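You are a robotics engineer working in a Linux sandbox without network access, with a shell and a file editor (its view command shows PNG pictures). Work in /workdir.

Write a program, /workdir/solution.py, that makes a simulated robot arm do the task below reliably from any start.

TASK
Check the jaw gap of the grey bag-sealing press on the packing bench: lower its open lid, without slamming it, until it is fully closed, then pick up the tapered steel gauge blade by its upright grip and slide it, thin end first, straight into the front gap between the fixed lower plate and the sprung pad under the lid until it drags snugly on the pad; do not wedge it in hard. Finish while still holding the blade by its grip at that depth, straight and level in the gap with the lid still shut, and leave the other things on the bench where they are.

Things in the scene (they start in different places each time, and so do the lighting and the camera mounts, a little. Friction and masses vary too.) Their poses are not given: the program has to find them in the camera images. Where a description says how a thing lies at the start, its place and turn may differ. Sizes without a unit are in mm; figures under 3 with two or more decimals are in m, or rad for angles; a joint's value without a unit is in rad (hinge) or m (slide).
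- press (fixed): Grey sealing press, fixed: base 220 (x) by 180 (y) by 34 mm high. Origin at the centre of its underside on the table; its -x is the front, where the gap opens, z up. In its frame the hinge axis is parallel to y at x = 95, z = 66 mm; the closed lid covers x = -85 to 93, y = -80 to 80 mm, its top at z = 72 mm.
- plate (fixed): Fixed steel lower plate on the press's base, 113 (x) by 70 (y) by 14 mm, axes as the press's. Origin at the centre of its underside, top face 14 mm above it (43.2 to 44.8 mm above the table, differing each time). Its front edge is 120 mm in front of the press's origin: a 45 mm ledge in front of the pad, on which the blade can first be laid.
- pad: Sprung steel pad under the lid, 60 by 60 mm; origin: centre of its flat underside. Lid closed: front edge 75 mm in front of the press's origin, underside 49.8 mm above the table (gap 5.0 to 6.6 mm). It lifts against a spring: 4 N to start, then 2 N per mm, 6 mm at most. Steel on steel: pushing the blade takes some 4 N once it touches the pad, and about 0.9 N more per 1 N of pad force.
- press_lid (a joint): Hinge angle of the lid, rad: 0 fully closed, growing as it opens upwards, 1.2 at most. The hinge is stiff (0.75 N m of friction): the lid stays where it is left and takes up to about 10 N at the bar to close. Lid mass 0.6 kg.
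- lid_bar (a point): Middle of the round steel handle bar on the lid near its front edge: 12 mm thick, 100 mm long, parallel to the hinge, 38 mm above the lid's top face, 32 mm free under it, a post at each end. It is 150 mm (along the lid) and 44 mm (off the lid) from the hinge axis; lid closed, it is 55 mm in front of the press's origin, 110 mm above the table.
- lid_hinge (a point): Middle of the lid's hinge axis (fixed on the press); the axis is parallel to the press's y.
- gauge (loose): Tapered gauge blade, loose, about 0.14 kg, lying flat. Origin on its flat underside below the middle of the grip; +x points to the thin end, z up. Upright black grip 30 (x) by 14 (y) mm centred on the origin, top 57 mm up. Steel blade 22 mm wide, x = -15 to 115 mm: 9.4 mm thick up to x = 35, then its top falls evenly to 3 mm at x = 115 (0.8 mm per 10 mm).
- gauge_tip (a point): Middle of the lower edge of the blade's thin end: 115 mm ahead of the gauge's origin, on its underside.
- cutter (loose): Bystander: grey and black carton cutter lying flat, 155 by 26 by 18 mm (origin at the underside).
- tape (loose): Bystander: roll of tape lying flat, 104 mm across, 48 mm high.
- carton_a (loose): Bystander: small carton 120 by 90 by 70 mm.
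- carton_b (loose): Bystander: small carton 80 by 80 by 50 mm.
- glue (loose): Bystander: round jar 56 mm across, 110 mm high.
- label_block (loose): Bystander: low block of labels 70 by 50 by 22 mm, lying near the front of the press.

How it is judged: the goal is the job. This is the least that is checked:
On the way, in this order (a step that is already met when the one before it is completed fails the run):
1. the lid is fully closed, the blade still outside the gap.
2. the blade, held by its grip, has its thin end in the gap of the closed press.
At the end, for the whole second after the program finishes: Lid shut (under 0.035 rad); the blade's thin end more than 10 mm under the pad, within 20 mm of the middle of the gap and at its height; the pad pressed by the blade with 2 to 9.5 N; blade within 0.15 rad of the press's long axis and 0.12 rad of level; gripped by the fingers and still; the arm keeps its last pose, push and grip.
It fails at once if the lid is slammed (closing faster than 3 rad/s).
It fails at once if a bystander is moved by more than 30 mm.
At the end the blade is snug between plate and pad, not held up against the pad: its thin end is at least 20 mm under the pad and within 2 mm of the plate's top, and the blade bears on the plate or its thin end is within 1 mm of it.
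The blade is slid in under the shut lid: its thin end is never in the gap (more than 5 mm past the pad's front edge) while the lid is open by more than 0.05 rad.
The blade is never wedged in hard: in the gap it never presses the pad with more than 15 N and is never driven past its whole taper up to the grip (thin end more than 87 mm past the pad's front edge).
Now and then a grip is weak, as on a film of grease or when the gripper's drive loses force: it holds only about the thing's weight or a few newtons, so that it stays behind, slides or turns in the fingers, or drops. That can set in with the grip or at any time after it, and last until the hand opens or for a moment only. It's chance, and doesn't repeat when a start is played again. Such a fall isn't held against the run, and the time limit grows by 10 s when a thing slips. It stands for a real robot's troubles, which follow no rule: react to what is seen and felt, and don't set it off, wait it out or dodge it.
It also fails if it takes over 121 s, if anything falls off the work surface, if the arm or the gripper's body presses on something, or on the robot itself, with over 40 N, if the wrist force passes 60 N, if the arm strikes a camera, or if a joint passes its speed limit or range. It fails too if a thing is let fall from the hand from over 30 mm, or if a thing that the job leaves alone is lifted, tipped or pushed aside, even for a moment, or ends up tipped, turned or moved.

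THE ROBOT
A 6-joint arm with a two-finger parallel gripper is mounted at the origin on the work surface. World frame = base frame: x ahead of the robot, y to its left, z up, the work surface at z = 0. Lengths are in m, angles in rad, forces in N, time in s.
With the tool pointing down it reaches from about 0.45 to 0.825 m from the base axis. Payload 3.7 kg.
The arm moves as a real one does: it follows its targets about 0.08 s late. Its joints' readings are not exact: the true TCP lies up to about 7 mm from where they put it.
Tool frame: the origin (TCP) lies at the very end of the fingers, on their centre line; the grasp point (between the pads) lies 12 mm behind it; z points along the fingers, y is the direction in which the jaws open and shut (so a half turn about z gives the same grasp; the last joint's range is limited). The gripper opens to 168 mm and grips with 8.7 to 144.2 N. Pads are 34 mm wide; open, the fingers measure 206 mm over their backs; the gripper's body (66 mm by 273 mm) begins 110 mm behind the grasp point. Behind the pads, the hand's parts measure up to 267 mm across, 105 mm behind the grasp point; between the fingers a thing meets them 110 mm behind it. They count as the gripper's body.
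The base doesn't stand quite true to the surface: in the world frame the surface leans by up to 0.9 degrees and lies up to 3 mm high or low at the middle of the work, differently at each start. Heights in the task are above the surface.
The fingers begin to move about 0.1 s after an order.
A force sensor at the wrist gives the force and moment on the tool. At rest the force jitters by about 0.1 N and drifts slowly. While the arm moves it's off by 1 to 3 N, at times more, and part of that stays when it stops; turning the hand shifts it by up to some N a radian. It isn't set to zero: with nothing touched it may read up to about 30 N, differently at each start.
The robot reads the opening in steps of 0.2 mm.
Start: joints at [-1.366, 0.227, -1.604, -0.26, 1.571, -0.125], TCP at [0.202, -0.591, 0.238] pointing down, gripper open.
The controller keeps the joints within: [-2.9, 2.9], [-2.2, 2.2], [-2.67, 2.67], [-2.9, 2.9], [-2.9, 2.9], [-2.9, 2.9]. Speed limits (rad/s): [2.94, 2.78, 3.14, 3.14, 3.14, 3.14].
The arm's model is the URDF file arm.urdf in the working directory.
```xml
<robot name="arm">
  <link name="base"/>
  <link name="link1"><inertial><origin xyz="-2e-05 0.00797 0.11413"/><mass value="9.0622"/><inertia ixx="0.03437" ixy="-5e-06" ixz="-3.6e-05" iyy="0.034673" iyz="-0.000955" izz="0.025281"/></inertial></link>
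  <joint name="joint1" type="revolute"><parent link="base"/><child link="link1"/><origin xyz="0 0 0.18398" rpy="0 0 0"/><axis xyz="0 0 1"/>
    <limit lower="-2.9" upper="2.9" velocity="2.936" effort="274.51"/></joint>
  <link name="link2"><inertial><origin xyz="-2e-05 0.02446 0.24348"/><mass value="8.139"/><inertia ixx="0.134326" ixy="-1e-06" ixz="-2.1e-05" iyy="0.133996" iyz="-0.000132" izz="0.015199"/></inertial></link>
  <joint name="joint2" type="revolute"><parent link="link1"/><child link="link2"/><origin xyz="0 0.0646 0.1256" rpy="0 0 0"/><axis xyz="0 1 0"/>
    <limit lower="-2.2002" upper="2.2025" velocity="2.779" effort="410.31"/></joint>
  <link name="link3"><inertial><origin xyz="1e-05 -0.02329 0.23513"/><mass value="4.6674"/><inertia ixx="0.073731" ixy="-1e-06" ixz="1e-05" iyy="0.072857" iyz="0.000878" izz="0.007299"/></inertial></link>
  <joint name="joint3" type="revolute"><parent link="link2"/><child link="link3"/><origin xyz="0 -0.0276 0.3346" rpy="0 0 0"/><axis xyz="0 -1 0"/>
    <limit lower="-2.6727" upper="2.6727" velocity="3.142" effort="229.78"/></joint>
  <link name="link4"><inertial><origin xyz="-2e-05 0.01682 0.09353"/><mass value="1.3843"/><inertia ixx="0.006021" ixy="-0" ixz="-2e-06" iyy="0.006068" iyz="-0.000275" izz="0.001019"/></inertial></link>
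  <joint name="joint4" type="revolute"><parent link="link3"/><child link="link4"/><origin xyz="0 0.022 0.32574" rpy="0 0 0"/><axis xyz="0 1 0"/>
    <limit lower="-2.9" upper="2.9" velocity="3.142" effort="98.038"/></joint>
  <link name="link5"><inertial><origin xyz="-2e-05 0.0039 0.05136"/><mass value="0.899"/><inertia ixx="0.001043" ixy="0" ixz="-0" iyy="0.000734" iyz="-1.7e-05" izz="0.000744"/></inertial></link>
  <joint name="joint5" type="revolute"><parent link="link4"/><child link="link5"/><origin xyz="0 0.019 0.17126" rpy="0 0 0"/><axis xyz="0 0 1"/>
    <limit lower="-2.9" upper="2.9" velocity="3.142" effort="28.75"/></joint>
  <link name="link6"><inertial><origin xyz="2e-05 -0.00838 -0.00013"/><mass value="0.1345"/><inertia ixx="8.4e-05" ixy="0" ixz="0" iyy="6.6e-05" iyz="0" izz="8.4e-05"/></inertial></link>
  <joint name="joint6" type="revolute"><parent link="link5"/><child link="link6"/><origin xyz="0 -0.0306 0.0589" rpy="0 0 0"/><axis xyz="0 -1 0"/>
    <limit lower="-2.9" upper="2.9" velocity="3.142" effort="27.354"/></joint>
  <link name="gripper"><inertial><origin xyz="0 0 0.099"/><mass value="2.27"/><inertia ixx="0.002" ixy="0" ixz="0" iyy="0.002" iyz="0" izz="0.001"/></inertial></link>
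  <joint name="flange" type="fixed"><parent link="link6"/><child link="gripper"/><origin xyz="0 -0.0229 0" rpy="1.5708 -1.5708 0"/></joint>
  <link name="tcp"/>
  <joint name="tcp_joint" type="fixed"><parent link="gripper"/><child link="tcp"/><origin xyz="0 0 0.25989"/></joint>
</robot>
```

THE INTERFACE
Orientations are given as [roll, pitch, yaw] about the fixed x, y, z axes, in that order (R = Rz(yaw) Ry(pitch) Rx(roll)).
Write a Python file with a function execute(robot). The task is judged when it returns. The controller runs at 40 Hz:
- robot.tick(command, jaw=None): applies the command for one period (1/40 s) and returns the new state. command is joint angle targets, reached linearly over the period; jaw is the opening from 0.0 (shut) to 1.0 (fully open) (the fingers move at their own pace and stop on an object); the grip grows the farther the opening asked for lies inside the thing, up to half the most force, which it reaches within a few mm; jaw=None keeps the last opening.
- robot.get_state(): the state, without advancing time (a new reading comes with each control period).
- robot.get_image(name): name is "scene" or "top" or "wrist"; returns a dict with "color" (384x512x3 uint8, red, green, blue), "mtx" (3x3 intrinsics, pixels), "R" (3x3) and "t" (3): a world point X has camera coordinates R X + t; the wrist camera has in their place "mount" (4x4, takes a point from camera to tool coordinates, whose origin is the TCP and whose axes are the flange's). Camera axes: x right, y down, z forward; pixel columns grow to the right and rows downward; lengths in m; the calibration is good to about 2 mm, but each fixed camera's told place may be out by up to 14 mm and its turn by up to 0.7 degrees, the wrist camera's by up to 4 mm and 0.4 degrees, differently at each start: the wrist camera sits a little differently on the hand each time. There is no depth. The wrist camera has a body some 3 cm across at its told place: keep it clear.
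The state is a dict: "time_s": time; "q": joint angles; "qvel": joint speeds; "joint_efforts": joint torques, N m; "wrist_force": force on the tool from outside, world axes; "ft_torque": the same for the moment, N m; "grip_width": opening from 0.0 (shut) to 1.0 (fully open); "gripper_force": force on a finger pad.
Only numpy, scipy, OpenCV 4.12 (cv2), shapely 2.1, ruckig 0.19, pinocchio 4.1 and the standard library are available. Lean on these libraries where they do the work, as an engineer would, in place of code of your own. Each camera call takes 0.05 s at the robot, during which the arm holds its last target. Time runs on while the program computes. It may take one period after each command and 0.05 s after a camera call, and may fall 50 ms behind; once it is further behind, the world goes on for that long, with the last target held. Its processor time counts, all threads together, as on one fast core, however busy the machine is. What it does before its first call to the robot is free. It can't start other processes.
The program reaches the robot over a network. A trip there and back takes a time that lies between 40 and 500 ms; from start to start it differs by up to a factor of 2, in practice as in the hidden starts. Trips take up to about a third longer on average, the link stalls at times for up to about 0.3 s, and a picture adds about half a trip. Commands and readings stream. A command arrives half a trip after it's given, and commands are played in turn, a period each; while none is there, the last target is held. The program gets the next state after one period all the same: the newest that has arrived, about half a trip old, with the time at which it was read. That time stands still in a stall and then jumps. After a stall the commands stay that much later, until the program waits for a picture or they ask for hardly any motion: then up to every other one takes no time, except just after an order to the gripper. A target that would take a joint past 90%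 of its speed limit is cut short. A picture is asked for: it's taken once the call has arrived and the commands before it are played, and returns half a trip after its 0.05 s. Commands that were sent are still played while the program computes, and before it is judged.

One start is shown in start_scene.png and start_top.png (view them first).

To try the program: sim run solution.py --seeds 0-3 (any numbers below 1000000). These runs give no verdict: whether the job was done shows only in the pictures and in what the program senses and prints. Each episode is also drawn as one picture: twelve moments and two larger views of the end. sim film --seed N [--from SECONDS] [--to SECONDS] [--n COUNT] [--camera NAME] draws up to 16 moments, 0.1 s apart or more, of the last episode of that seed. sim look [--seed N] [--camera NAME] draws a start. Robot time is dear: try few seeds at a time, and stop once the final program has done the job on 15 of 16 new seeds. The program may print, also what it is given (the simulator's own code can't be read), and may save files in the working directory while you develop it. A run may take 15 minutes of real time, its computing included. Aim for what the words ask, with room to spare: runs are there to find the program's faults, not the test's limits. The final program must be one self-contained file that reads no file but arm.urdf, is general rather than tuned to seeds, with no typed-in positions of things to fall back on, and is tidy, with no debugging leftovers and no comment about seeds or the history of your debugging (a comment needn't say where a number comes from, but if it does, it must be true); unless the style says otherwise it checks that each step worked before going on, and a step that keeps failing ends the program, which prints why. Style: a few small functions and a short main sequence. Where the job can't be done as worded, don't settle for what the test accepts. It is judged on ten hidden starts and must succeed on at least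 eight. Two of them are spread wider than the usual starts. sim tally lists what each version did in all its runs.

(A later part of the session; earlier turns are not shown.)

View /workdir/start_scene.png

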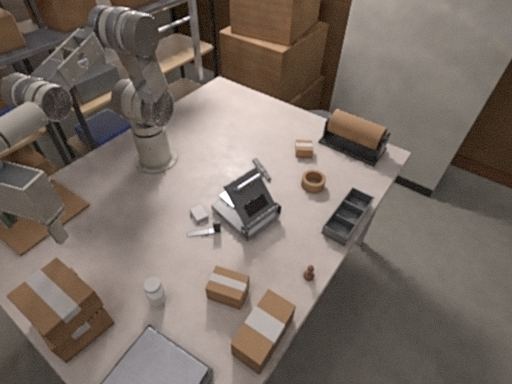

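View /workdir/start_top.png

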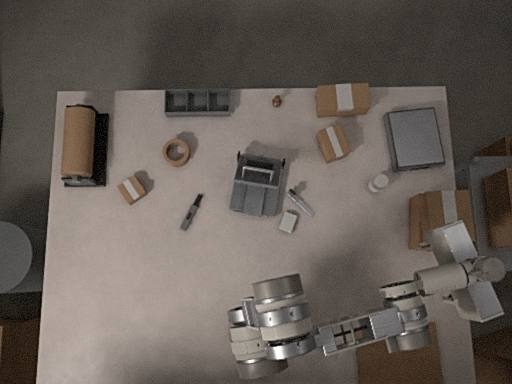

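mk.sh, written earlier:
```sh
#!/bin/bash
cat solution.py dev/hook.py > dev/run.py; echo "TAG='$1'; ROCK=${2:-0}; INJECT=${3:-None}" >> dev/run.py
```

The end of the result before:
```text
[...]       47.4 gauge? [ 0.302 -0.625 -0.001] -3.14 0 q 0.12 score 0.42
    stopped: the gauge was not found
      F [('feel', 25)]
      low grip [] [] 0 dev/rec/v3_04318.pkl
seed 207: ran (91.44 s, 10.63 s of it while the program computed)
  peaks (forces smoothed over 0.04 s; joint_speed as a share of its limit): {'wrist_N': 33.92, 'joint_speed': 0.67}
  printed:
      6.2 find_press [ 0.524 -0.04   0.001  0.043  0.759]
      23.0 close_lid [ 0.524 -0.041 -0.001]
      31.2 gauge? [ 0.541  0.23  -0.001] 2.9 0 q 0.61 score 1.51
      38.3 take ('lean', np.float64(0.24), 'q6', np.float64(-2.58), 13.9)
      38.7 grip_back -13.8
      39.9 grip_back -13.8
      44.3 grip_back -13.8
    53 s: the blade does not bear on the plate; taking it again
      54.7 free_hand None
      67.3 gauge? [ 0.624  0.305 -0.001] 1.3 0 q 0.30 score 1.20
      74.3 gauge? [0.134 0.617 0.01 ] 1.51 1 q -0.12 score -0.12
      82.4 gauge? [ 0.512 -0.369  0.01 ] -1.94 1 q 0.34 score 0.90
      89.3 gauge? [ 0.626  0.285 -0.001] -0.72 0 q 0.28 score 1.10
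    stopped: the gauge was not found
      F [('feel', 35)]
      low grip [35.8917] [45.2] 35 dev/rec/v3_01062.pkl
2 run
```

```bash
cd /workdir && cat solution.py
```

```bash
cd /workdir && cat dev/an.py dev/t9.py dev/hook.py dev/mk.sh; ls dev/rec | wc -l; ls dev/rec; sim tally
```

```text
"""Shut the lid of the bag-sealing press and check its jaw gap with the tapered gauge.

The press and the gauge are found by fitting their edges to camera pictures; heights, the
blade's pitch and the snug depth are found by touch.  Units are m, rad and N; poses are 4x4.
"""
import cv2
import numpy as np
import pinocchio as pin
from numpy.linalg import inv, norm

MM = 1e-3
DT = 1 / 40


class Failed(Exception):
    """A step did not work; the message says why."""


class Slipped(Exception):
    """The gauge is not, or does not behave as if it were, where the fingers took it."""


# ---------------------------------------------------------------- poses

def pose(x=0.0, y=0.0, z=0.0, yaw=0.0, pitch=0.0, roll=0.0):
    """One pose, or a stack of them if the arguments are arrays."""
    x, y, z, yaw, pitch, roll = np.broadcast_arrays(x, y, z, yaw, pitch, roll)
    (ca, cb, cc), (sa, sb, sc) = np.cos([yaw, pitch, roll]), np.sin([yaw, pitch, roll])
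    T = np.array([[ca * cb, ca * sb * sc - sa * cc, ca * sb * cc + sa * sc, x],
                  [sa * cb, sa * sb * sc + ca * cc, sa * sb * cc - ca * sc, y],
                  [-sb, cb * sc, cb * cc, z],
                  [0 * x, 0 * x, 0 * x, 0 * x + 1]])
    return np.moveaxis(T, (0, 1), (-2, -1))


def apply(T, points):
    return points @ np.swapaxes(T[..., :3, :3], -1, -2) + T[..., None, :3, 3]


def shifted(T, offset):
    return pose(*offset) @ T


def at_height(T, z):
    return shifted(T, (0, 0, z - T[2, 3]))


def apart(A, B):
    return norm((A - B)[:3, 3])


def heading(T):
    return np.arctan2(T[1, 0], T[0, 0])


def wrap(angle):
    return (angle + np.pi) % (2 * np.pi) - np.pi


def grid(xs, ys, zs):
    """All combinations of the coordinates, which are given in mm."""
    return np.array(np.meshgrid(xs, ys, zs)).reshape(3, -1).T * MM


UP = np.array([0.0, 0.0, 1.0])
DOWN = pose(roll=np.pi)


# ---------------------------------------------------------------- shapes (sizes in mm)

POINTS = 3  # samples on each stretch of edge


class Prism:
    """A convex (x, z) outline, given anticlockwise, drawn out along y."""

    def __init__(self, outline, width, stretch=22):
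        a = np.array(outline, float) * MM
        b = np.roll(a, -1, 0)
        normals = np.c_[b[:, 1] - a[:, 1], np.zeros(len(a)), a[:, 0] - b[:, 0]]
        normals /= norm(normals, axis=1, keepdims=True)
        half = width * MM / 2
        self.normals = np.vstack([normals, [0, 1, 0], [0, -1, 0]])
        self.offsets = np.r_[(normals[:, ::2] * a).sum(1), half, half]
        left, right = (np.insert(a, 1, y, axis=1) for y in (half, -half))
        pieces = []
        for p, q in [*zip(left, right), *zip(left, np.roll(left, -1, 0)), *zip(right, np.roll(right, -1, 0))]:
            if norm(q - p) > 13 * MM:
                n = max(1, round(norm(q - p) / (stretch * MM)))
                pieces += [p + np.outer((i + np.linspace(0.17, 0.83, POINTS)) / n, q - p) for i in range(n)]
        self.pieces = np.array(pieces)

    def edges(self, eye):
        """Short stretches of the solid's edges."""
        return self.pieces

    def hides(self, points, eye):
        """Whether the line of sight to each point passes through the solid."""
        rate = (eye - points) @ self.normals.T + 1e-12
        cross = (self.offsets - 0.2 * MM - points @ self.normals.T) / rate
        return np.where(rate < 0, cross, 0).max(-1).clip(0) < np.where(rate > 0, cross, 1).min(-1)


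class Rod(Prism):
    """A cylinder along y: its edges are where the line of sight grazes it."""

    def __init__(self, x, z, radius, width):
        turn = np.arange(8) * np.pi / 4
        super().__init__(np.c_[x + radius * np.cos(turn), z + radius * np.sin(turn)], width)
        self.axis = grid(x, np.linspace(-0.45, 0.45, 6 * POINTS) * width, z)
        self.radius = radius * MM

    def edges(self, eye):
        side = np.cross(eye[0] - self.axis[0], (0, 1, 0))
        side *= self.radius / norm(side)
        return np.r_[self.axis + side, self.axis - side].reshape(-1, POINTS, 3)


def box(x0, x1, z0, z1, width, stretch=22):
    return Prism([(x0, z0), (x1, z0), (x1, z1), (x0, z1)], width, stretch)


# The base and the lid's slab are drawn 1 mm small, for their rounded edges.
BASE, PLATE = box(-109, 109, 1, 33, 178), box(-120, -7, 30, 44, 70)
SLAB, LABEL = box(-179, -2, -5, 5, 158), box(-80, -30, 6, 7, 100)  # the lid's parts, about the hinge
BARREL, BAR = Rod(0, 0, 8, 150), Rod(-150, 44, 6, 100)
BLADE = Prism([(-15, 0), (115, 0), (115, 3), (35, 9.4), (-15, 9.4)], 22)
GRIP = box(-15, 15, 9.4, 57, 14, stretch=15)
IN_GRIP, ON_BLADE = grid((-11, 11), (-4, 4), (26, 39, 52)), grid((60, 75, 90, 105), 0, 5)
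AROUND_GAUGE = np.r_[grid((-35, 30, 60, 85, 110), (-26, 26), 5), grid(-40, 0, 30), grid(130, 0, 5)]


def press_parts(p):
    """p: x, y, z, yaw, lid angle."""
    frame = pose(*p.T[:4])
    hinge = frame @ pose(95 * MM, 0, 66 * MM, pitch=p.T[4])
    return [(BASE, frame), (PLATE, frame)] + [(solid, hinge) for solid in (SLAB, LABEL, BARREL, BAR)]


def gauge_parts(p):
    """p: x, y, z, yaw, pitch, roll."""
    frame = pose(*p.T)
    return [(BLADE, frame), (GRIP, frame)]


def hand_boxes(opening):
    """Corners, in the tool frame, of boxes around the fingers, their rails and the gripper's body."""
    half = opening / MM / 2
    fingers = [grid((-19, 19), (side * (half - 1), side * (half + 18)), (-110, 1)) for side in (1, -1)]
    return fingers + [grid((-10, 22), (-half - 68, half + 68), (-130, -102)),
                      grid((-10, 33), (-140, 140), (-190, -130))]


# ---------------------------------------------------------------- vision

class View:
    """A picture with its camera's pose; `hidden` lists boxes whose outlines are left out."""

    def __init__(self, image, camera, hidden=()):
        self.camera, self.mtx = camera, image["mtx"]
        color = image["color"].astype(np.float32) + 15
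        self.light = np.log(color.mean(2))
        tint = np.log(color[..., 0] / color[..., 2])
        self.tint = cv2.GaussianBlur(tint - np.median(tint), (0, 0), 2)
        self.clear = np.ones_like(self.light)
        for corners in hidden:
            cv2.fillConvexPoly(self.clear, cv2.convexHull(self.project(corners).astype(np.int32)), 0)
        self.smooth = cv2.GaussianBlur(self.light, (0, 0), 1)
        self.bench = np.percentile(self.light[self.clear > 0], 70)
        self.dark = np.clip(self.bench - self.smooth, 0, 1.3) * self.clear
        self.slopes = {}
        for blur in (1, 2, 3):
            blurred = cv2.GaussianBlur(self.light, (0, 0), 0.8 * blur)
            self.slopes[blur] = [np.gradient(blurred, axis=k) * self.clear * blur for k in (1, 0)]

    def project(self, points):
        uvw = apply(inv(self.camera), points) @ self.mtx.T
        return (uvw[..., :2] / uvw[..., 2:]).astype(np.float32)

    def sample(self, layer, points):
        return cv2.remap(layer, self.project(points), None, cv2.INTER_LINEAR)

    def pixels(self, points, poses):
        """Columns and rows of the same points at each of many poses."""
        P = (self.mtx @ inv(self.camera)[:3] @ poses).astype(np.float32)
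        points = np.insert(points.T, 3, 1, axis=0).astype(np.float32)
        u, v, w = (P[:, k] @ points for k in range(3))
        return u / w, v / w

    def darkness(self, points, poses):
        return cv2.remap(self.dark, *self.pixels(points, poses), cv2.INTER_LINEAR)

    def visible(self, parts):
        """For each part, the stretches of edge that are in the picture and not hidden."""
        eye = self.camera[None, :3, 3]
        found = []
        for solid, T in parts:
            pieces = solid.edges(apply(inv(T), eye))
            points = apply(T, pieces)
            hidden = [other.hides(apply(inv(U), points), apply(inv(U), eye)) for other, U in parts]
            found.append(pieces[(self.sample(self.clear, points) > 0.5).all(1) & ~np.any(hidden, (0, 2))])
        return found

    def evidence(self, solid, pieces, poses, blur):
        """For each pose of a solid, how far its edges (and the grip's black) show beyond chance."""
        total, n = np.zeros(len(poses)), len(pieces)
        if n:
            u, v = self.pixels(pieces.swapaxes(0, 1).reshape(-1, 3), poses)
            gu, gv = (cv2.remap(slope, u, v, cv2.INTER_LINEAR).reshape(-1, POINTS, n).mean(1)
                      for slope in self.slopes[blur])
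            du, dv = u[:, -n:] - u[:, :n], v[:, -n:] - v[:, :n]
            across = np.abs(gu * dv - gv * du) / (np.sqrt(du * du + dv * dv) + 1)
            total += (across / (across + 0.04) - 0.2).sum(1)
        if solid is GRIP:
            total += (self.darkness(IN_GRIP, poses) - self.darkness(AROUND_GAUGE, poses)).sum(1)
        return total


def match(model, views, trials, blur, edges):
    parts = model(trials)
    return sum(view.evidence(solid, pieces, poses, blur)
               for view, seen in zip(views, edges) for pieces, (solid, poses) in zip(seen, parts))


def refine(model, views, p, spread):
    """Cross-entropy search near p.  Returns the best parameters and their evidence per edge."""
    random = np.random.default_rng(0)
    for stage, blur in enumerate((2, 1, 1)):
        edges = [view.visible(model(p)) for view in views]
        cov = np.diag(np.square(spread)) / 4 ** stage
        for _ in range(7):
            trials = random.multivariate_normal(p, cov, 160)
            best = trials[np.argsort(-match(model, views, trials, blur, edges))[:20]]
            cov = 0.25 * cov + 0.75 * (best - p).T @ (best - p) / len(best)
            p = best.mean(0)
    count = sum(len(pieces) for seen in edges for pieces in seen)
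    return p, match(model, views, p[None], 1, edges)[0] / (count + 10)


def search(model, views, guesses, reach, step, spread, blur, keep):
    """Slide each guess over an x, y grid, then refine the best few."""
    line = np.arange(-reach, reach + step / 2, step)
    shifts = np.zeros((len(line) ** 2, len(spread)))
    shifts[:, :2] = np.dstack(np.meshgrid(line, line)).reshape(-1, 2)
    ranked = []
    for guess in np.array(guesses, float):
        scores = match(model, views, guess + shifts, blur, [view.visible(model(guess)) for view in views])
        ranked.append((scores.max(), guess + shifts[scores.argmax()]))
    ranked.sort(key=lambda entry: -entry[0])
    return max((refine(model, views, p, spread) for _, p in ranked[:keep]), key=lambda fit: fit[1])


def level_plane(height):
    """x, y and the points of a 4 mm grid over the bench."""
    x, y = np.meshgrid(np.arange(0.1, 1.0, 4 * MM), np.arange(-0.7, 0.7, 4 * MM), indexing="ij")
    return x, y, np.dstack([x, y, 0 * x + height])


def spot_press(view):
    """Rough parameters of the press: its edges, fitted around the darkest patch of its size."""
    x, y, points = level_plane(0.06)
    light = view.sample(view.light, points)
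    bench = cv2.morphologyEx(cv2.GaussianBlur(light, (0, 0), 2), cv2.MORPH_CLOSE, np.ones((85, 85), np.uint8))
    patch = cv2.blur(np.minimum(bench - light, 1.0), (42, 48))
    patch[(x < 0.42) | (np.abs(y) > 0.42) | (np.hypot(x, y) > 0.8)] = 0
    guesses = [(x.flat[patch.argmax()], y.flat[patch.argmax()], 0, yaw, lid)
               for yaw in np.arange(-0.84, 0.85, 0.12) for lid in (0.5, 0.7, 0.9, 1.1)]
    return search(press_parts, [view], guesses, 0.12, 10 * MM, [5 * MM, 5 * MM, 0, 0.05, 0.08], blur=2, keep=4)[0]


def spot_grips(view, press):
    """Places of the darkest small, colourless things within reach and off the press."""
    x, y, points = level_plane(0.035)
    light = cv2.GaussianBlur(view.sample(view.light, points), (0, 0), 1.2)
    score = cv2.morphologyEx(light, cv2.MORPH_BLACKHAT, np.ones((15, 15), np.uint8))
    score += 0.5 * view.sample(view.dark, points)
    on_press = (np.abs(apply(inv(press), points))[..., :2] < (0.125, 0.105)).all(2)
    score[on_press | (view.sample(view.tint, points) > 0.15) | (view.sample(view.clear, points) < 1)] = 0
    score[(x < 0.2) | (np.hypot(x, y) < 0.33) | (np.hypot(x, y) > 0.78)] = 0
    for _ in range(4):
        spot = np.array([x.flat[score.argmax()], y.flat[score.argmax()]])
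        score[np.hypot(x - spot[0], y - spot[1]) < 0.04] = 0
        yield spot


def search_gauge(views, place, rolls, blur):
    """The best pose of the gauge with its grip near a place on its support, and how well it matches."""
    guesses = []
    for roll in rolls:
        for yaw in np.arange(0, 2 * np.pi, 0.08):
            origin = pose(*place, yaw) @ (0, 33 * MM * np.sin(roll), 11 * MM * abs(np.sin(roll)), 1)
            guesses.append((*origin[:3], yaw, 0, roll))
    p, quality = search(gauge_parts, views, guesses, 24 * MM, 3 * MM, [2 * MM, 2 * MM, 0, 0.03, 0, 0], blur, keep=3)
    return pose(*p), quality


def grip_place(gauge):
    """The point of the gauge's support that lies under the middle of its grip."""
    return np.r_[gauge[:2] @ (0, 0, 33 * MM, 1), gauge[2, 3] - 11 * MM * abs(gauge[2, 1])]


def likely_gauges(views, press, rolls):
    """Poses at which the gauge may lie, the best match first."""
    spots, likely = [], []
    for view in views:
        spots += [spot for spot in spot_grips(view, press) if all(norm(spot - other) > 25 * MM for other in spots)]
    fits = [search_gauge(views, (*spot, press[2, 3]), rolls, blur=1) for spot in spots]
    for gauge, _ in sorted(fits, key=lambda fit: -fit[1]):
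        if all(apart(gauge, other) > 20 * MM for other in likely):
            likely.append(gauge)
    return likely[:4]


def grip_contrast(views, gauge):
    """How much darker the grip is, foot to top and in every view, than the bench and the blade."""
    grip, blade, around = (np.array([view.darkness(points, gauge[None])[0] for view in views])
                           for points in (IN_GRIP, ON_BLADE, AROUND_GAUGE))
    to_bench = np.min(np.percentile(grip, 10, axis=1) - np.median(around, 1))
    to_blade = np.mean(np.median(grip, 1) - np.median(blade, 1))
    return min(to_bench, 0.6) + min(to_blade, 0.3)


def grip_back(view, gauge, near, reach, least):
    """Where near `near` the black top of a held gauge's grip ends, seen between the fingers, or None."""
    x = np.arange(-2, -29, -0.1)
    strip = apply(gauge, grid(x, np.linspace(-2.5, 2.5, 7), 57)).reshape(7, -1, 3)
    level = np.exp(view.sample(view.smooth, strip) - view.bench).mean(0)
    x, rise = x[8:-8] * MM, level[16:] - level[:-16]
    rise *= (rise == cv2.dilate(rise, np.ones((21, 1), np.uint8)).ravel()) & (np.abs(x - near) < reach)
    return x[np.argmax(rise > max(least, 0.3 * rise.max()))] if rise.max() > least else None


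# ---------------------------------------------------------------- the arm

MODEL = pin.buildModelFromUrdf("arm.urdf")
DATA = MODEL.createData()
TCP = MODEL.getFrameId("tcp")
LIMITS = np.array([2.88, 2.18, 2.66, 2.88, 2.88, 2.88])
STROKE = 168 * MM


def fk(q):
    pin.framesForwardKinematics(MODEL, DATA, q)
    return DATA.oMf[TCP].homogeneous.copy()


def ik(T, q=None):
    """Joints for a tool pose, near q if given, else with the elbow up; no limits are applied."""
< truncated lines 349-500 >
...35, pitch=-0.2) @ DOWN)
        views.append(arm.look())
    return views


def find_press(arm):
    """Returns the press's parameters and the views that show it."""
    arm.tick(arm.q, 0.0)
    top = arm.look_from_top()
    rough = spot_press(top)
    arm.line(shifted(arm.target, 0.12 * UP), 0.3)
    views = survey(arm, *rough[:2])
    for reach, turn in ((42 * MM, 0.2), (0.126, 0.8)):
        guesses = [(*rough[:3], rough[3] + yaw, lid)
                   for yaw in np.arange(-turn, turn + 0.01, 0.1) for lid in np.arange(0.24, 1.21, 0.08)]
        spread = [4 * MM, 4 * MM, 3 * MM, 0.03, 0.05]
        p, quality = search(press_parts, views, guesses, reach, 7 * MM, spread, blur=3, keep=4)
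        if quality > 0.27:
            seen, _ = search(press_parts, [top], [p], 44 * MM, 4 * MM, [3 * MM, 3 * MM, 0, 0, 0], blur=1, keep=1)
            top.camera = shifted(top.camera, (p - seen)[:3])  # brought into line with the wrist camera
            return p, [top, *views]
    raise Failed("the press was not recognised")


def push_lid(arm, press, angle):
    """Push the bar forwards, then down, with shut fingers.  Returns the bench's height as felt.

    Each stroke follows the bar's arc from a little short of the bar.  The fingers also drift
    across the bar, in the direction in which friction helps to close the lid instead of jamming it.
    """
    def at_bar(angle, behind, above, lean):
        bar = press @ pose(95 * MM, 0, 66 * MM, pitch=angle) @ pose(-150 * MM, 0, 44 * MM, pitch=lean - angle)
        return bar @ pose(behind * MM, 0, above * MM) @ DOWN

    half_shut, nearly_shut = 0.4, 0.07
    if angle > half_shut:
        start = angle + 0.13
        arm.swing(at_bar(start, 23, 60, -0.2))
        arm.line(at_bar(start, 23, -8, -0.2))
        for u in ease(0.6 + 3 * (start - half_shut)):
            arm.step(at_bar(start + u * (half_shut - start), 23, -8 - 14 * u, -0.2))
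        arm.line(at_bar(half_shut, 34, -22, -0.2))
        arm.line(at_bar(half_shut, 40, 32, -0.2))
    start = np.clip(angle, nearly_shut, half_shut) + 0.17
    arm.line(at_bar(start, 5, 6, 0.4 * start), 0.3)
    for u in ease(2.4):
        arm.step(at_bar(start + u * (nearly_shut - start), 5 - 8 * u, 6, 0.4 * start * (1 - u)))
    stopped = arm.feel(-UP, 25 * MM, lead=0.9 * MM, limit=8)
    height = arm.tool[2, 3] - 116 * MM
    arm.line(shifted(arm.target, 0.07 * UP))
    return height if stopped else None


def close_lid(arm, p):
    """Shut the lid against its stop and see that it is shut.  Returns the pose of the press."""
    for _ in range(3):
        height = push_lid(arm, pose(*p[:4]), p[4])
        arm.swing(pose(*p[:4]) @ pose(-0.1, 0, 0.21, pitch=-0.1) @ DOWN)
        guesses = [(*p[:4], lid) for lid in np.arange(0, max(p[4], 0) + 0.1, 0.06)]
        spread = [2 * MM, 2 * MM, 2 * MM, 0.01, 0.02]
        p, _ = search(press_parts, [arm.look()], guesses, 9 * MM, 3 * MM, spread, blur=2, keep=2)
        if height is not None and abs(height - p[2]) < 12 * MM and p[4] < 0.08:
            return pose(*p[:2], height, p[3])
    raise Failed("the lid does not shut")


# ---------------------------------------------------------------- finding and taking the gauge

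PAD_EDGE, PLATE_EDGE, PLATE_TOP, LENGTH = -75 * MM, -120 * MM, 44 * MM, 115 * MM
LEDGE = -91 * MM  # where the thin end is first laid: on the plate, clear of the lid's front
JAWS_OPEN = 44 * MM
UPRIGHT, ANY_WAY = (0,), (0, 1.52, -1.52)  # the gauge's roll: on its underside, or on either side too


def at_tip(press, x, z, pitch=0.0):
    """Pose of the gauge, along the press, with its thin end at (x, z)."""
    return press @ pose(x, 0, z, pitch=pitch) @ pose(-LENGTH)


def look_from_both_sides(arm, gauge, press):
    """Two close views, with the hand turned about as it will be for the grasp."""
    above = pose(*gauge[:2, 3], press[2, 3] + 0.23, heading(gauge))
    above = above @ pose(yaw=within_wrist(above @ DOWN, 2.5))
    spots, views = [], []
    for side in (-1, 1):
        spots += [*filter(reachable, (above @ pose(-0.05, side * far) @ DOWN for far in (0.2, 0.14, 0.08, 0)))][:1]
    for spot in sorted(spots, key=lambda T: apart(T, arm.target)):
        arm.swing(spot @ pose(yaw=-within_wrist(spot, 2.85)))
        views.append(arm.look(hidden=[apply(press, grid((-87, 95), (-82, 82), (60, 72)))]))
    return views


def find_gauge(arm, guesses, press, rolls):
    """Look closely at the guesses in turn.  Returns the gauge's pose, or None if none is like it."""
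    best, best_score = None, 0.95
    for guess in guesses:
        views = look_from_both_sides(arm, guess, press)
        if len(views) == 2:
            gauge, quality = search_gauge(views, grip_place(guess), rolls, blur=2)
            score = quality + grip_contrast(views, gauge)
            if quality > 0.35 and score > best_score:
                best, best_score = gauge, score
        if best_score > 1.08:
            break
    return best


class Grasp:
    """The gauge in the fingers: `tool` is the tool's pose in the gauge's frame."""

    def __init__(self, arm, tool):
        self.arm, self.tool = arm, tool
        self.back = None  # where the back of the grip was last seen
        self.plate = PLATE_TOP + 3 * MM  # height at which the thin end meets the plate: a guess until felt

    gauge = property(lambda self: self.arm.tool @ inv(self.tool))

    def move(self, gauge, speed):
        self.arm.line(gauge @ self.tool, speed)

    def point(self, press, x=LENGTH):
        """A point of the blade's underside, by default the thin end, in the press's frame."""
        return inv(press) @ self.gauge @ (x, 0, 0, 1)

    def depth(self, press):
        return self.point(press)[0] - PAD_EDGE

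    def check(self, must_see=True):
        """Raise Slipped unless the fingers are on the grip and its back is where it was last seen.

        A dark thing behind the grip can keep its back from showing at first.
        """
        view = self.arm.look()
        if not 12.5 * MM < self.arm.opening < 15.5 * MM:
            raise Slipped("the fingers are not flat on the grip")
        if self.back is None:
            self.back = grip_back(view, self.gauge, -15 * MM, 11 * MM, least=0.1)
        else:
            self.back, must_see = grip_back(view, self.gauge, self.back, 1 * MM, least=0.05), True
        if must_see and self.back is None:
            raise Slipped("the gauge has moved in the fingers")


def plan_grasp(gauge, press):
    """The tool's pose on the gauge, leaning as needed to reach both the gauge and the gap."""
    for lean in (0.1, 0.17, 0.03, 0.24, -0.04, 0.31, 0.38, 0.45):
        tool = pose((-1 - 33 * lean) * MM, 0, (23 + 10 * lean) * MM, pitch=lean) @ DOWN
        if reachable(gauge @ tool) and reachable(at_tip(press, LEDGE, PLATE_TOP - 8 * MM, -0.05) @ tool):
            return tool
    raise Failed("no grasp reaches both the gauge and the gap")


def take(arm, gauge, press):
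    """Close the fingers firmly on the grip.  Where the wrist cannot quite match its turn, they turn it."""
    grasp = Grasp(arm, plan_grasp(gauge, press))
    turn = within_wrist(gauge @ grasp.tool, 2.84)
    gauge = gauge @ pose(yaw=turn)
    arm.tick(arm.q, JAWS_OPEN)
    arm.swing(at_height(gauge @ grasp.tool, 0.17))
    grasp.move(shifted(gauge, 10 * MM * UP), 0.13)
    for _ in range(4):
        grasp.move(gauge, 0.05)
        arm.jaws(0.0)
        if turn and arm.opening > 15.5 * MM:  # held by two corners: turn it with the hand instead
            grasp.move(gauge @ pose(z=2 * MM, yaw=turn), 0.08)
            turn = 0
        elif arm.state["gripper_force"] > 50:
            return grasp
        arm.jaws(JAWS_OPEN)
    raise Failed("the fingers get no firm hold of the grip")


def carry(arm, grasp, press):
    """Bring the gauge from the bench to above the ledge, over everything in between."""
    arm.line(shifted(arm.target, 20 * MM * UP), 0.06)
    grasp.check(must_see=False)
    arm.line(shifted(arm.target, 0.125 * UP))
    arm.swing(at_tip(press, -0.11, 0.145) @ grasp.tool, 1.1)
    grasp.check()
    grasp.move(at_tip(press, LEDGE, PLATE_TOP + 14 * MM, 0.03), 0.1)


# ---------------------------------------------------------------- the gap

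def touch_plate(arm, grasp, press, height, pitch, behind, clearance):
    """Lower the blade on to the ledge.  Returns the height at contact of the point `behind` its end."""
    grasp.move(at_tip(press, LEDGE, height + clearance - behind * pitch, pitch), 0.03)
    force = arm.feel(-UP, 2.3 * clearance, lead=np.clip(clearance / 4, 0.7 * MM, 1.1 * MM), limit=2)
    if force is None:
        raise Slipped("the blade does not bear on the plate")
    give = 0.1 * MM * (1 - behind / LENGTH) ** 2  # of the blade in the fingers, per N
    return grasp.point(press, LENGTH - behind)[2] + give * force


def lay_on_ledge(arm, grasp, press):
    """Lay the blade flat on the ledge.

    Nose down, the thin end meets the plate; nose up, the plate's front edge meets the blade.
    The two heights give the pitch that lies flat, and a third touch checks the first.
    """
    level, rock, overlap = 0.0, 0.03, LEDGE - PLATE_EDGE
    tip = grasp.plate = touch_plate(arm, grasp, press, PLATE_TOP, rock, 0, 10 * MM)
    for _ in range(3):
        edge = touch_plate(arm, grasp, press, tip, level - rock, overlap, 2.5 * MM)
        before, tip = tip, touch_plate(arm, grasp, press, tip, level + rock, 0, 2.5 * MM)
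        if abs(tip - before) < 0.25 * MM:
            flat = (edge - tip) / overlap
            if abs(flat - level) < 0.85 * rock:
                for above in (0.8 * MM, 0.4 * MM):
                    grasp.move(at_tip(press, LEDGE, tip + above, flat + 0.005), 0.015)
                return
            tip, level = max(tip, edge), flat
    raise Slipped("the touches on the plate do not agree")


def slide_in(arm, grasp, press):
    """Slide along the plate, bearing lightly on it, until the pad has dragged for some mm."""
    ahead, start = press[:3, 0], grasp.depth(press)
    pushes, free_push, free_depth = [], 0.0, start
    for gone, force in arm.creep(ahead, 66 * MM - start, lead=3 * MM, bearing=2.0):
        if norm(force) > 13:
            raise Slipped("the blade is blocked")
        depth = start + gone
        pushes.append(-force @ ahead - 0.2 * force[2])  # less the friction of the hand's own bearing
        if depth < 12 * MM:
            free_push = np.median(pushes[-40:])
        drag = np.mean(pushes[-5:]) - free_push
        if depth < 21 * MM or drag < 0.9:
            free_depth = depth
        if depth - free_depth > 12 * MM:
            raise Slipped("the blade is held up against the pad")
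        if depth - free_depth > 5.5 * MM and force[2] > 0:
            arm.settle()
            arm.wait(0.2)
            grasp.check()
            print(f"snug: the thin end is {grasp.depth(press) / MM:.0f} mm under the pad, drag {drag:.1f} N")
            return
    raise Slipped("no drag of the pad was felt")


# ---------------------------------------------------------------- after a slip

def let_go(arm):
    arm.jaws(JAWS_OPEN)
    arm.line(at_height(arm.target, 0.2))


def put_back(arm, grasp, home):
    """Lay a gauge that may hang nose down back in its place, rolling it down about its thin end."""
    def rolled(pitch):
        pivot = home @ pose(LENGTH, pitch=pitch) @ pose(-LENGTH, 0, 38 * MM, pitch=-pitch)
        T = pivot @ pose(z=-38 * MM) @ grasp.tool
        return T @ pose(yaw=-within_wrist(T, 2.85))

    steep = 0.15
    if apart(grasp.gauge, home) > 0.04:
        steep = 1.1
        arm.line(at_height(arm.target, 0.17))
        arm.swing(at_height(rolled(steep), 0.17), 1.0)
    arm.tick(arm.q, arm.opening - 0.2 * MM)  # a light grip, in which the gauge can turn
    arm.line(rolled(steep), 0.08)
    for u in ease(0.8 + 2 * steep):
        arm.step(rolled(steep * (1 - u)))
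    let_go(arm)


def leave_in_gap(arm, grasp, press):
    """Leave the gauge far enough under the pad that it stays there.  Returns its pose, or None."""
    if grasp.depth(press) < 20 * MM:
        grasp.move(at_tip(press, grasp.point(press)[0], grasp.plate + 0.3 * MM, 0.02), 0.03)
        arm.feel(press[:3, 0], 24 * MM - grasp.depth(press), lead=3 * MM, limit=4)
    if grasp.depth(press) < 10 * MM:
        grasp.move(at_tip(press, -0.1, PLATE_TOP + 6 * MM), 0.05)
        return None
    gauge = at_tip(press, PAD_EDGE + min(grasp.depth(press), 40 * MM), PLATE_TOP)
    let_go(arm)
    return gauge


def draw_back(arm, grasp, press):
    """Draw a gauge that was taken again in the gap straight back to the ledge."""
    arm.line(shifted(arm.target, press[:3, 0] * (LEDGE - grasp.point(press)[0])), 0.03)


def free_hand(arm, grasp, home, press):
    """Set the gauge down and clear the hand.  Returns where the gauge should be, or None if it fell."""
    at_press = apart(grasp.gauge, at_tip(press, PAD_EDGE, PLATE_TOP)) < 0.075
    if arm.opening < 10 * MM:
        at_home = apart(grasp.gauge, home) < 0.04
        arm.line(at_height(arm.target, 0.22))
        return home if at_home else None
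    gauge = leave_in_gap(arm, grasp, press) if at_press else None
    if gauge is None:
        put_back(arm, grasp, home)
        return home
    return gauge


def find_again(arm, guess, home, press):
    """The gauge, upright, after a slip: where it was set down, or else along the way it was carried."""
    gauge = None if guess is None else find_gauge(arm, [guess], press, ANY_WAY)
    if gauge is None:
        arm.tick(arm.q, 0.0)
        views = survey(arm, *(home + at_tip(press, LEDGE, 0))[:2, 3] / 2)
        gauge = find_gauge(arm, likely_gauges(views, press, ANY_WAY), press, ANY_WAY)
    if gauge is not None and gauge[2, 2] < 0.5:
        raise Failed("the gauge has fallen on its side, where its grip cannot be taken")
    return gauge


# ---------------------------------------------------------------- the job

def check_gap(arm):
    p, views = find_press(arm)
    press = close_lid(arm, p)
    gauge = find_gauge(arm, likely_gauges(views, press, UPRIGHT), press, UPRIGHT)
    home = gauge
    for _ in range(4):
        if gauge is None:
            raise Failed("the gauge was not found")
        grasp = take(arm, gauge, press)
        on_bench = gauge[2, 3] < press[2, 3] + PLATE_TOP / 2
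        if on_bench:
            home = arm.target @ inv(grasp.tool)
        try:
            grasp.check(must_see=False)
            if on_bench:
                carry(arm, grasp, press)
            else:
                draw_back(arm, grasp, press)
            lay_on_ledge(arm, grasp, press)
            slide_in(arm, grasp, press)
            return
        except Slipped as reason:
            print(f"{arm.time:.0f} s: {reason}; taking it again")
            gauge = find_again(arm, free_hand(arm, grasp, home, press), home, press)
    raise Failed("the gauge keeps slipping")


def execute(robot):
    try:
        check_gap(Arm(robot))
    except Failed as reason:
        print(f"stopped: {reason}")
```

```text
import sys,glob,time,pickle;sys.path.insert(0,'dev')
from plot import plot
exec(open('solution.py').read());exec(open('dev/draw.py').read())
np.set_printoptions(precision=4,suppress=True,linewidth=160);cv2.setNumThreads(1)
def load(f): return pickle.load(open(f,'rb'))
def views(R): return {i:View(R['ims'][i],c,h) for i,c,h in R['views']}
def trace(R,a,b=None,f='dev/m.png',yaw=0):
    L=R['log'][a:b];k=np.arange(len(L))*DT+a*DT;Rz=pose(yaw=yaw)[:3,:3]
    C=np.array([fk(q)[:3,3] for q,_,s in L])@Rz*1e3;P=np.array([fk(s['q'])[:3,3] for q,_,s in L])@Rz*1e3
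    F=np.array([s['wrist_force'] for q,_,s in L])@Rz;M=np.array([s['ft_torque'] for q,_,s in L])@Rz
    plot([('x cmd,meas',k,np.c_[C[:,0],P[:,0]]),('z',k,np.c_[C[:,2],P[:,2]]),('err',k,P-C),('F',k,F-F[0]),('M',k,M-M[0]),('lag',k,k-[s['time_s'] for q,_,s in L]),('grip',k,[s['gripper_force'] for q,_,s in L])],f)
def strip(R,ids=None,f='dev/m2.png',n=3):
    sheet([(255*(R['ims'][i]['color'][...,::-1]/255.)**.8).astype(np.uint8) for i in ids or range(len(R['ims']))],n,f)
def slide(R):
    a=[a for a,b in R['marks'] if b in('slide','slide_in')][-1];L=R['log'][a:];press=R['press']
    G=np.array([inv(press)@fk(s['q'])@inv(R['tool']) for _,_,s in L]);tip=apply(G,np.array([[.115,0,0]]))[:,0]*1e3
    F=np.array([s['wrist_force'] for _,_,s in L])@press[:3,:3];M=np.array([s['ft_torque'] for _,_,s in L])@press[:3,:3]
    k=np.argmax(tip[:,0]>tip[0,0]+1)-10;F=F-F[k-8:k].mean(0);M=M-M[k-8:k].mean(0)
    return tip[:,0]+75,tip[:,2],F,M
exec(open('dev/an.py').read())
for f in sorted(glob.glob('dev/rec/m3*.pkl')+glob.glob('dev/rec/[r-z]*.pkl')):
    R=load(f);V=views(R);press=R['press']
    ids=[i for i,c,h in R['views'] if len(h)==5]
    for i,j in zip(ids[::2],ids[1::2]):
        vs=[V[i],V[j]];T=[fk(R['log'][R['ims'][k]['k']][2]['q']) for k in (i,j)]
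        fits=[search_gauge(vs,(*s,press[2,3]),UPRIGHT,2) for v in vs for s in spot_grips(v,press) if norm(s-(T[0]+T[1])[:2,3]/2)<.15]
        if not fits: continue
        g,q=max(fits,key=lambda f:f[1]);o=[]
        for v in vs:
            P=v.visible([(BLADE,g),(GRIP,g)])[1];P=P[P[:,:,2].min(1)>.056]
            d=v.darkness(IN_GRIP,g[None])[0];ar=np.median(v.darkness(AROUND_GAUGE,g[None]))
            o+=[v.evidence(BLADE,P,g[None],1)[0]/max(1,len(P)),np.percentile(d,10)-ar]
        print(f[8:],g[:2,3],f'q {q:.2f} c {grip_contrast(vs,g):.2f} top edges',np.round(o[::2],2),'dark',np.round(o[1::2],2))

# ---- development recorder and fault injection
import pickle, traceback
REC = dict(log=[], ims=[], marks=[], views=[])
ARM = []; FORCE = {}
def mark(s): REC['marks'].append((len(REC['log']), s))
class Proxy:
    def __init__(s, r): s.r = r; s.jaw = 1.0
    def get_state(s): return s.r.get_state()
    def tick(s, q, jaw=None):
        k = len(REC['log'])
        if jaw is not None:
            s.jaw = jaw
            if jaw > .15 and FORCE and k > FORCE['from']: FORCE.clear()
        if FORCE: jaw = FORCE['jaw'] / 168 if FORCE['from'] <= k < FORCE['to'] else s.jaw
        st = s.r.tick(q, jaw); REC['log'].append((np.array(q), jaw, st)); return st
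    def get_image(s, n):
        im = s.r.get_image(n); REC['ims'].append(dict(im, name=n, k=len(REC['log']))); return im
_Vi = View.__init__
def _vi(s, image, camera, hidden=()):
    _Vi(s, image, camera, hidden); REC['views'].append((len(REC['ims']) - 1, camera, hidden))
View.__init__ = _vi
def now(): return round(REC['log'][-1][2]['time_s'], 1)
def spy(name, show=None, before=None):
    f = globals()[name]
    def g(*a, **k):
        mark(name)
        if before: before(*a)
        r = f(*a, **k)
        if show: print(' ', now(), name, show(r, *a))
        return r
    globals()[name] = g
def inject(where):
    def f(*a):
        if INJECT and INJECT[0] == where and not REC.get('injected'):
            REC['injected'] = 1
            if len(INJECT) == 1: raise Slipped('forced')
            k = len(REC['log']) + int(INJECT[1] * 40); FORCE.update({'from': k, 'to': k + int(INJECT[2] * 40), 'jaw': INJECT[3]})
    return f
def _press(r, *a): REC['press'] = r; return r[:3, 3]
def _take(r, *a): REC['tool'] = r.tool; return 'lean', round(np.arcsin(-r.tool[2, 0]), 2), 'q6', round(r.arm.q[5], 2), round(r.arm.opening * 1e3, 1)
spy('find_press', lambda r, *a: r[0]); spy('close_lid', _press); spy('take', _take)
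_sg = search_gauge
def search_gauge(views, place, rolls, blur):
    g, q = _sg(views, place, rolls, blur)
    if blur == 2: print(' ', now(), 'gauge?', g[:3, 3], round(heading(g), 2), round(g[2, 1]), f'q {q:.2f} score {q + grip_contrast(views, g):.2f}')
    return g, q
spy('carry', None, inject('carry')); spy('lay_on_ledge', None, inject('ledge')); spy('slide_in', None, inject('slide'))
spy('touch_plate', lambda r, *a: round(r * 1e3, 2)); spy('grip_back', lambda r, *a: r and round(r * 1e3, 1))
for n in ('free_hand', 'put_back', 'leave_in_gap'): spy(n, lambda r, *a: None if r is None else r[:3, 3])
_slide = slide_in
def slide_in(arm, grasp, press):
    f0 = len(arm.history); _slide(arm, grasp, press); mark('done')
    H = arm.history[f0:]; x = np.array([fk(s['q'])[:3, 3] @ press[:3, 0] for s in H]); k = np.argmax(x > x[-1] - np.ptp(x) + .001) - 10
    print('  end force', (arm.force(6) - np.mean([s['wrist_force'] for s in H[k - 6:k]], 0)) @ press[:3, :3], 'grip', round(arm.state['gripper_force']))
    if ROCK:
        E = press @ pose(PLATE_EDGE, 0, grasp.point(press)[2]); T = inv(E) @ arm.target
        for a in np.r_[np.linspace(0, .018, 160), np.linspace(.018, -.008, 200)]: arm.step(E @ pose(pitch=a) @ T)
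        arm.wait(.5)
_feel = Arm.feel
def feel(*a, **k): mark('feel'); return _feel(*a, **k)
Arm.feel = feel
_execute = execute
def execute(robot):
    np.set_printoptions(precision=3, suppress=True, linewidth=150)
    try: _execute(Proxy(robot))
    except BaseException: print(traceback.format_exc()[-700:])
    F = np.array([s['wrist_force'] for _, _, s in REC['log']]); F = norm(F - F[0], axis=1); M = REC['marks'] + [(len(F), '')]
    print('  F', [(n, int(F[a:b].max())) for (a, n), (b, _) in zip(M, M[1:]) if b > a and F[a:b].max() > 9])
    g = [s['time_s'] for _, _, s in REC['log'] if .076 < s['grip_width'] < .088 and s['gripper_force'] < 60 and s['time_s'] > 10]
    name = f"dev/rec/{TAG}_{abs(REC['ims'][0]['t'][0] * 1e5):05.0f}.pkl"; print('  low grip', g[:1], g[-1:], len(g), name)
    pickle.dump(REC, open(name, 'wb'))
#!/bin/bash
cat solution.py dev/hook.py > dev/run.py; echo "TAG='$1'; ROCK=${2:-0}; INJECT=${3:-None}" >> dev/run.py
39
e1_01335.pkl
e2_01335.pkl
e2_04045.pkl
e2_04949.pkl
i1_00164.pkl
i1_01666.pkl
i1_02291.pkl
i1_02391.pkl
i1_04202.pkl
i2_02460.pkl
i3_01010.pkl
i3_02584.pkl
m1_01065.pkl
m1_02093.pkl
m1_02107.pkl
m1_02291.pkl
m1_04530.pkl
m2_01547.pkl
m3_02093.pkl
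m3_02107.pkl
m3_03374.pkl
r1_00937.pkl
r1_01065.pkl
r1_01946.pkl
r1_04202.pkl
v1_00135.pkl
v1_01333.pkl
v1_01366.pkl
v1_01786.pkl
v1_01809.pkl
v1_02063.pkl
v1_03167.pkl
v1_03629.pkl
v2_00699.pkl
v2_01468.pkl
v2_01995.pkl
v2_03629.pkl
v3_01062.pkl
v3_04318.pkl
versions 1-8: 28 runs
version 9, dev/run.py: 2 runs, on seeds 11-12; peak wrist force 48 N, highest fall 123 mm, largest shift of a thing to be left alone 12 mm
version 10, dev/run.py: 1 runs, on seeds 13; peak wrist force 67 N, highest fall 0 mm, largest shift of a thing to be left alone 0 mm
version 11, dev/run.py: 1 runs, on seeds 14; peak wrist force 23 N, highest fall 0 mm, largest shift of a thing to be left alone 0 mm
version 12, dev/run.py: 1 runs, on seeds 13; peak wrist force 28 N, highest fall 0 mm, largest shift of a thing to be left alone 0 mm
version 13, dev/run.py: 1 runs, on seeds 16; peak wrist force 22 N, highest fall 129 mm, largest shift of a thing to be left alone 0 mm
version 14, dev/run.py: 1 runs, on seeds 17; peak wrist force 22 N, highest fall 1 mm, largest shift of a thing to be left alone 0 mm
version 15, dev/run.py: 2 runs, on seeds 16,18; peak wrist force 29 N, highest fall 111 mm, largest shift of a thing to be left alone 0 mm
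version 16, dev/run.py: 1 runs, on seeds 7; peak wrist force 40 N, highest fall 97 mm, largest shift of a thing to be left alone 4 mm
version 17, dev/run.py: 8 runs, on seeds 100-107; peak wrist force 33 N, highest fall 0 mm, largest shift of a thing to be left alone 0 mm
version 18, dev/run.py: 4 runs, on seeds 103,108-110; peak wrist force 32 N, highest fall 0 mm, largest shift of a thing to be left alone 0 mm
version 19, solution.py as it stands: 8 runs, on seeds 200-207; peak wrist force 42 N, highest fall 0 mm, largest shift of a thing to be left alone 0 mm
version 20, dev/run.py: 2 runs, on seeds 203,207; peak wrist force 34 N, highest fall 55 mm, largest shift of a thing to be left alone 0 mm
```

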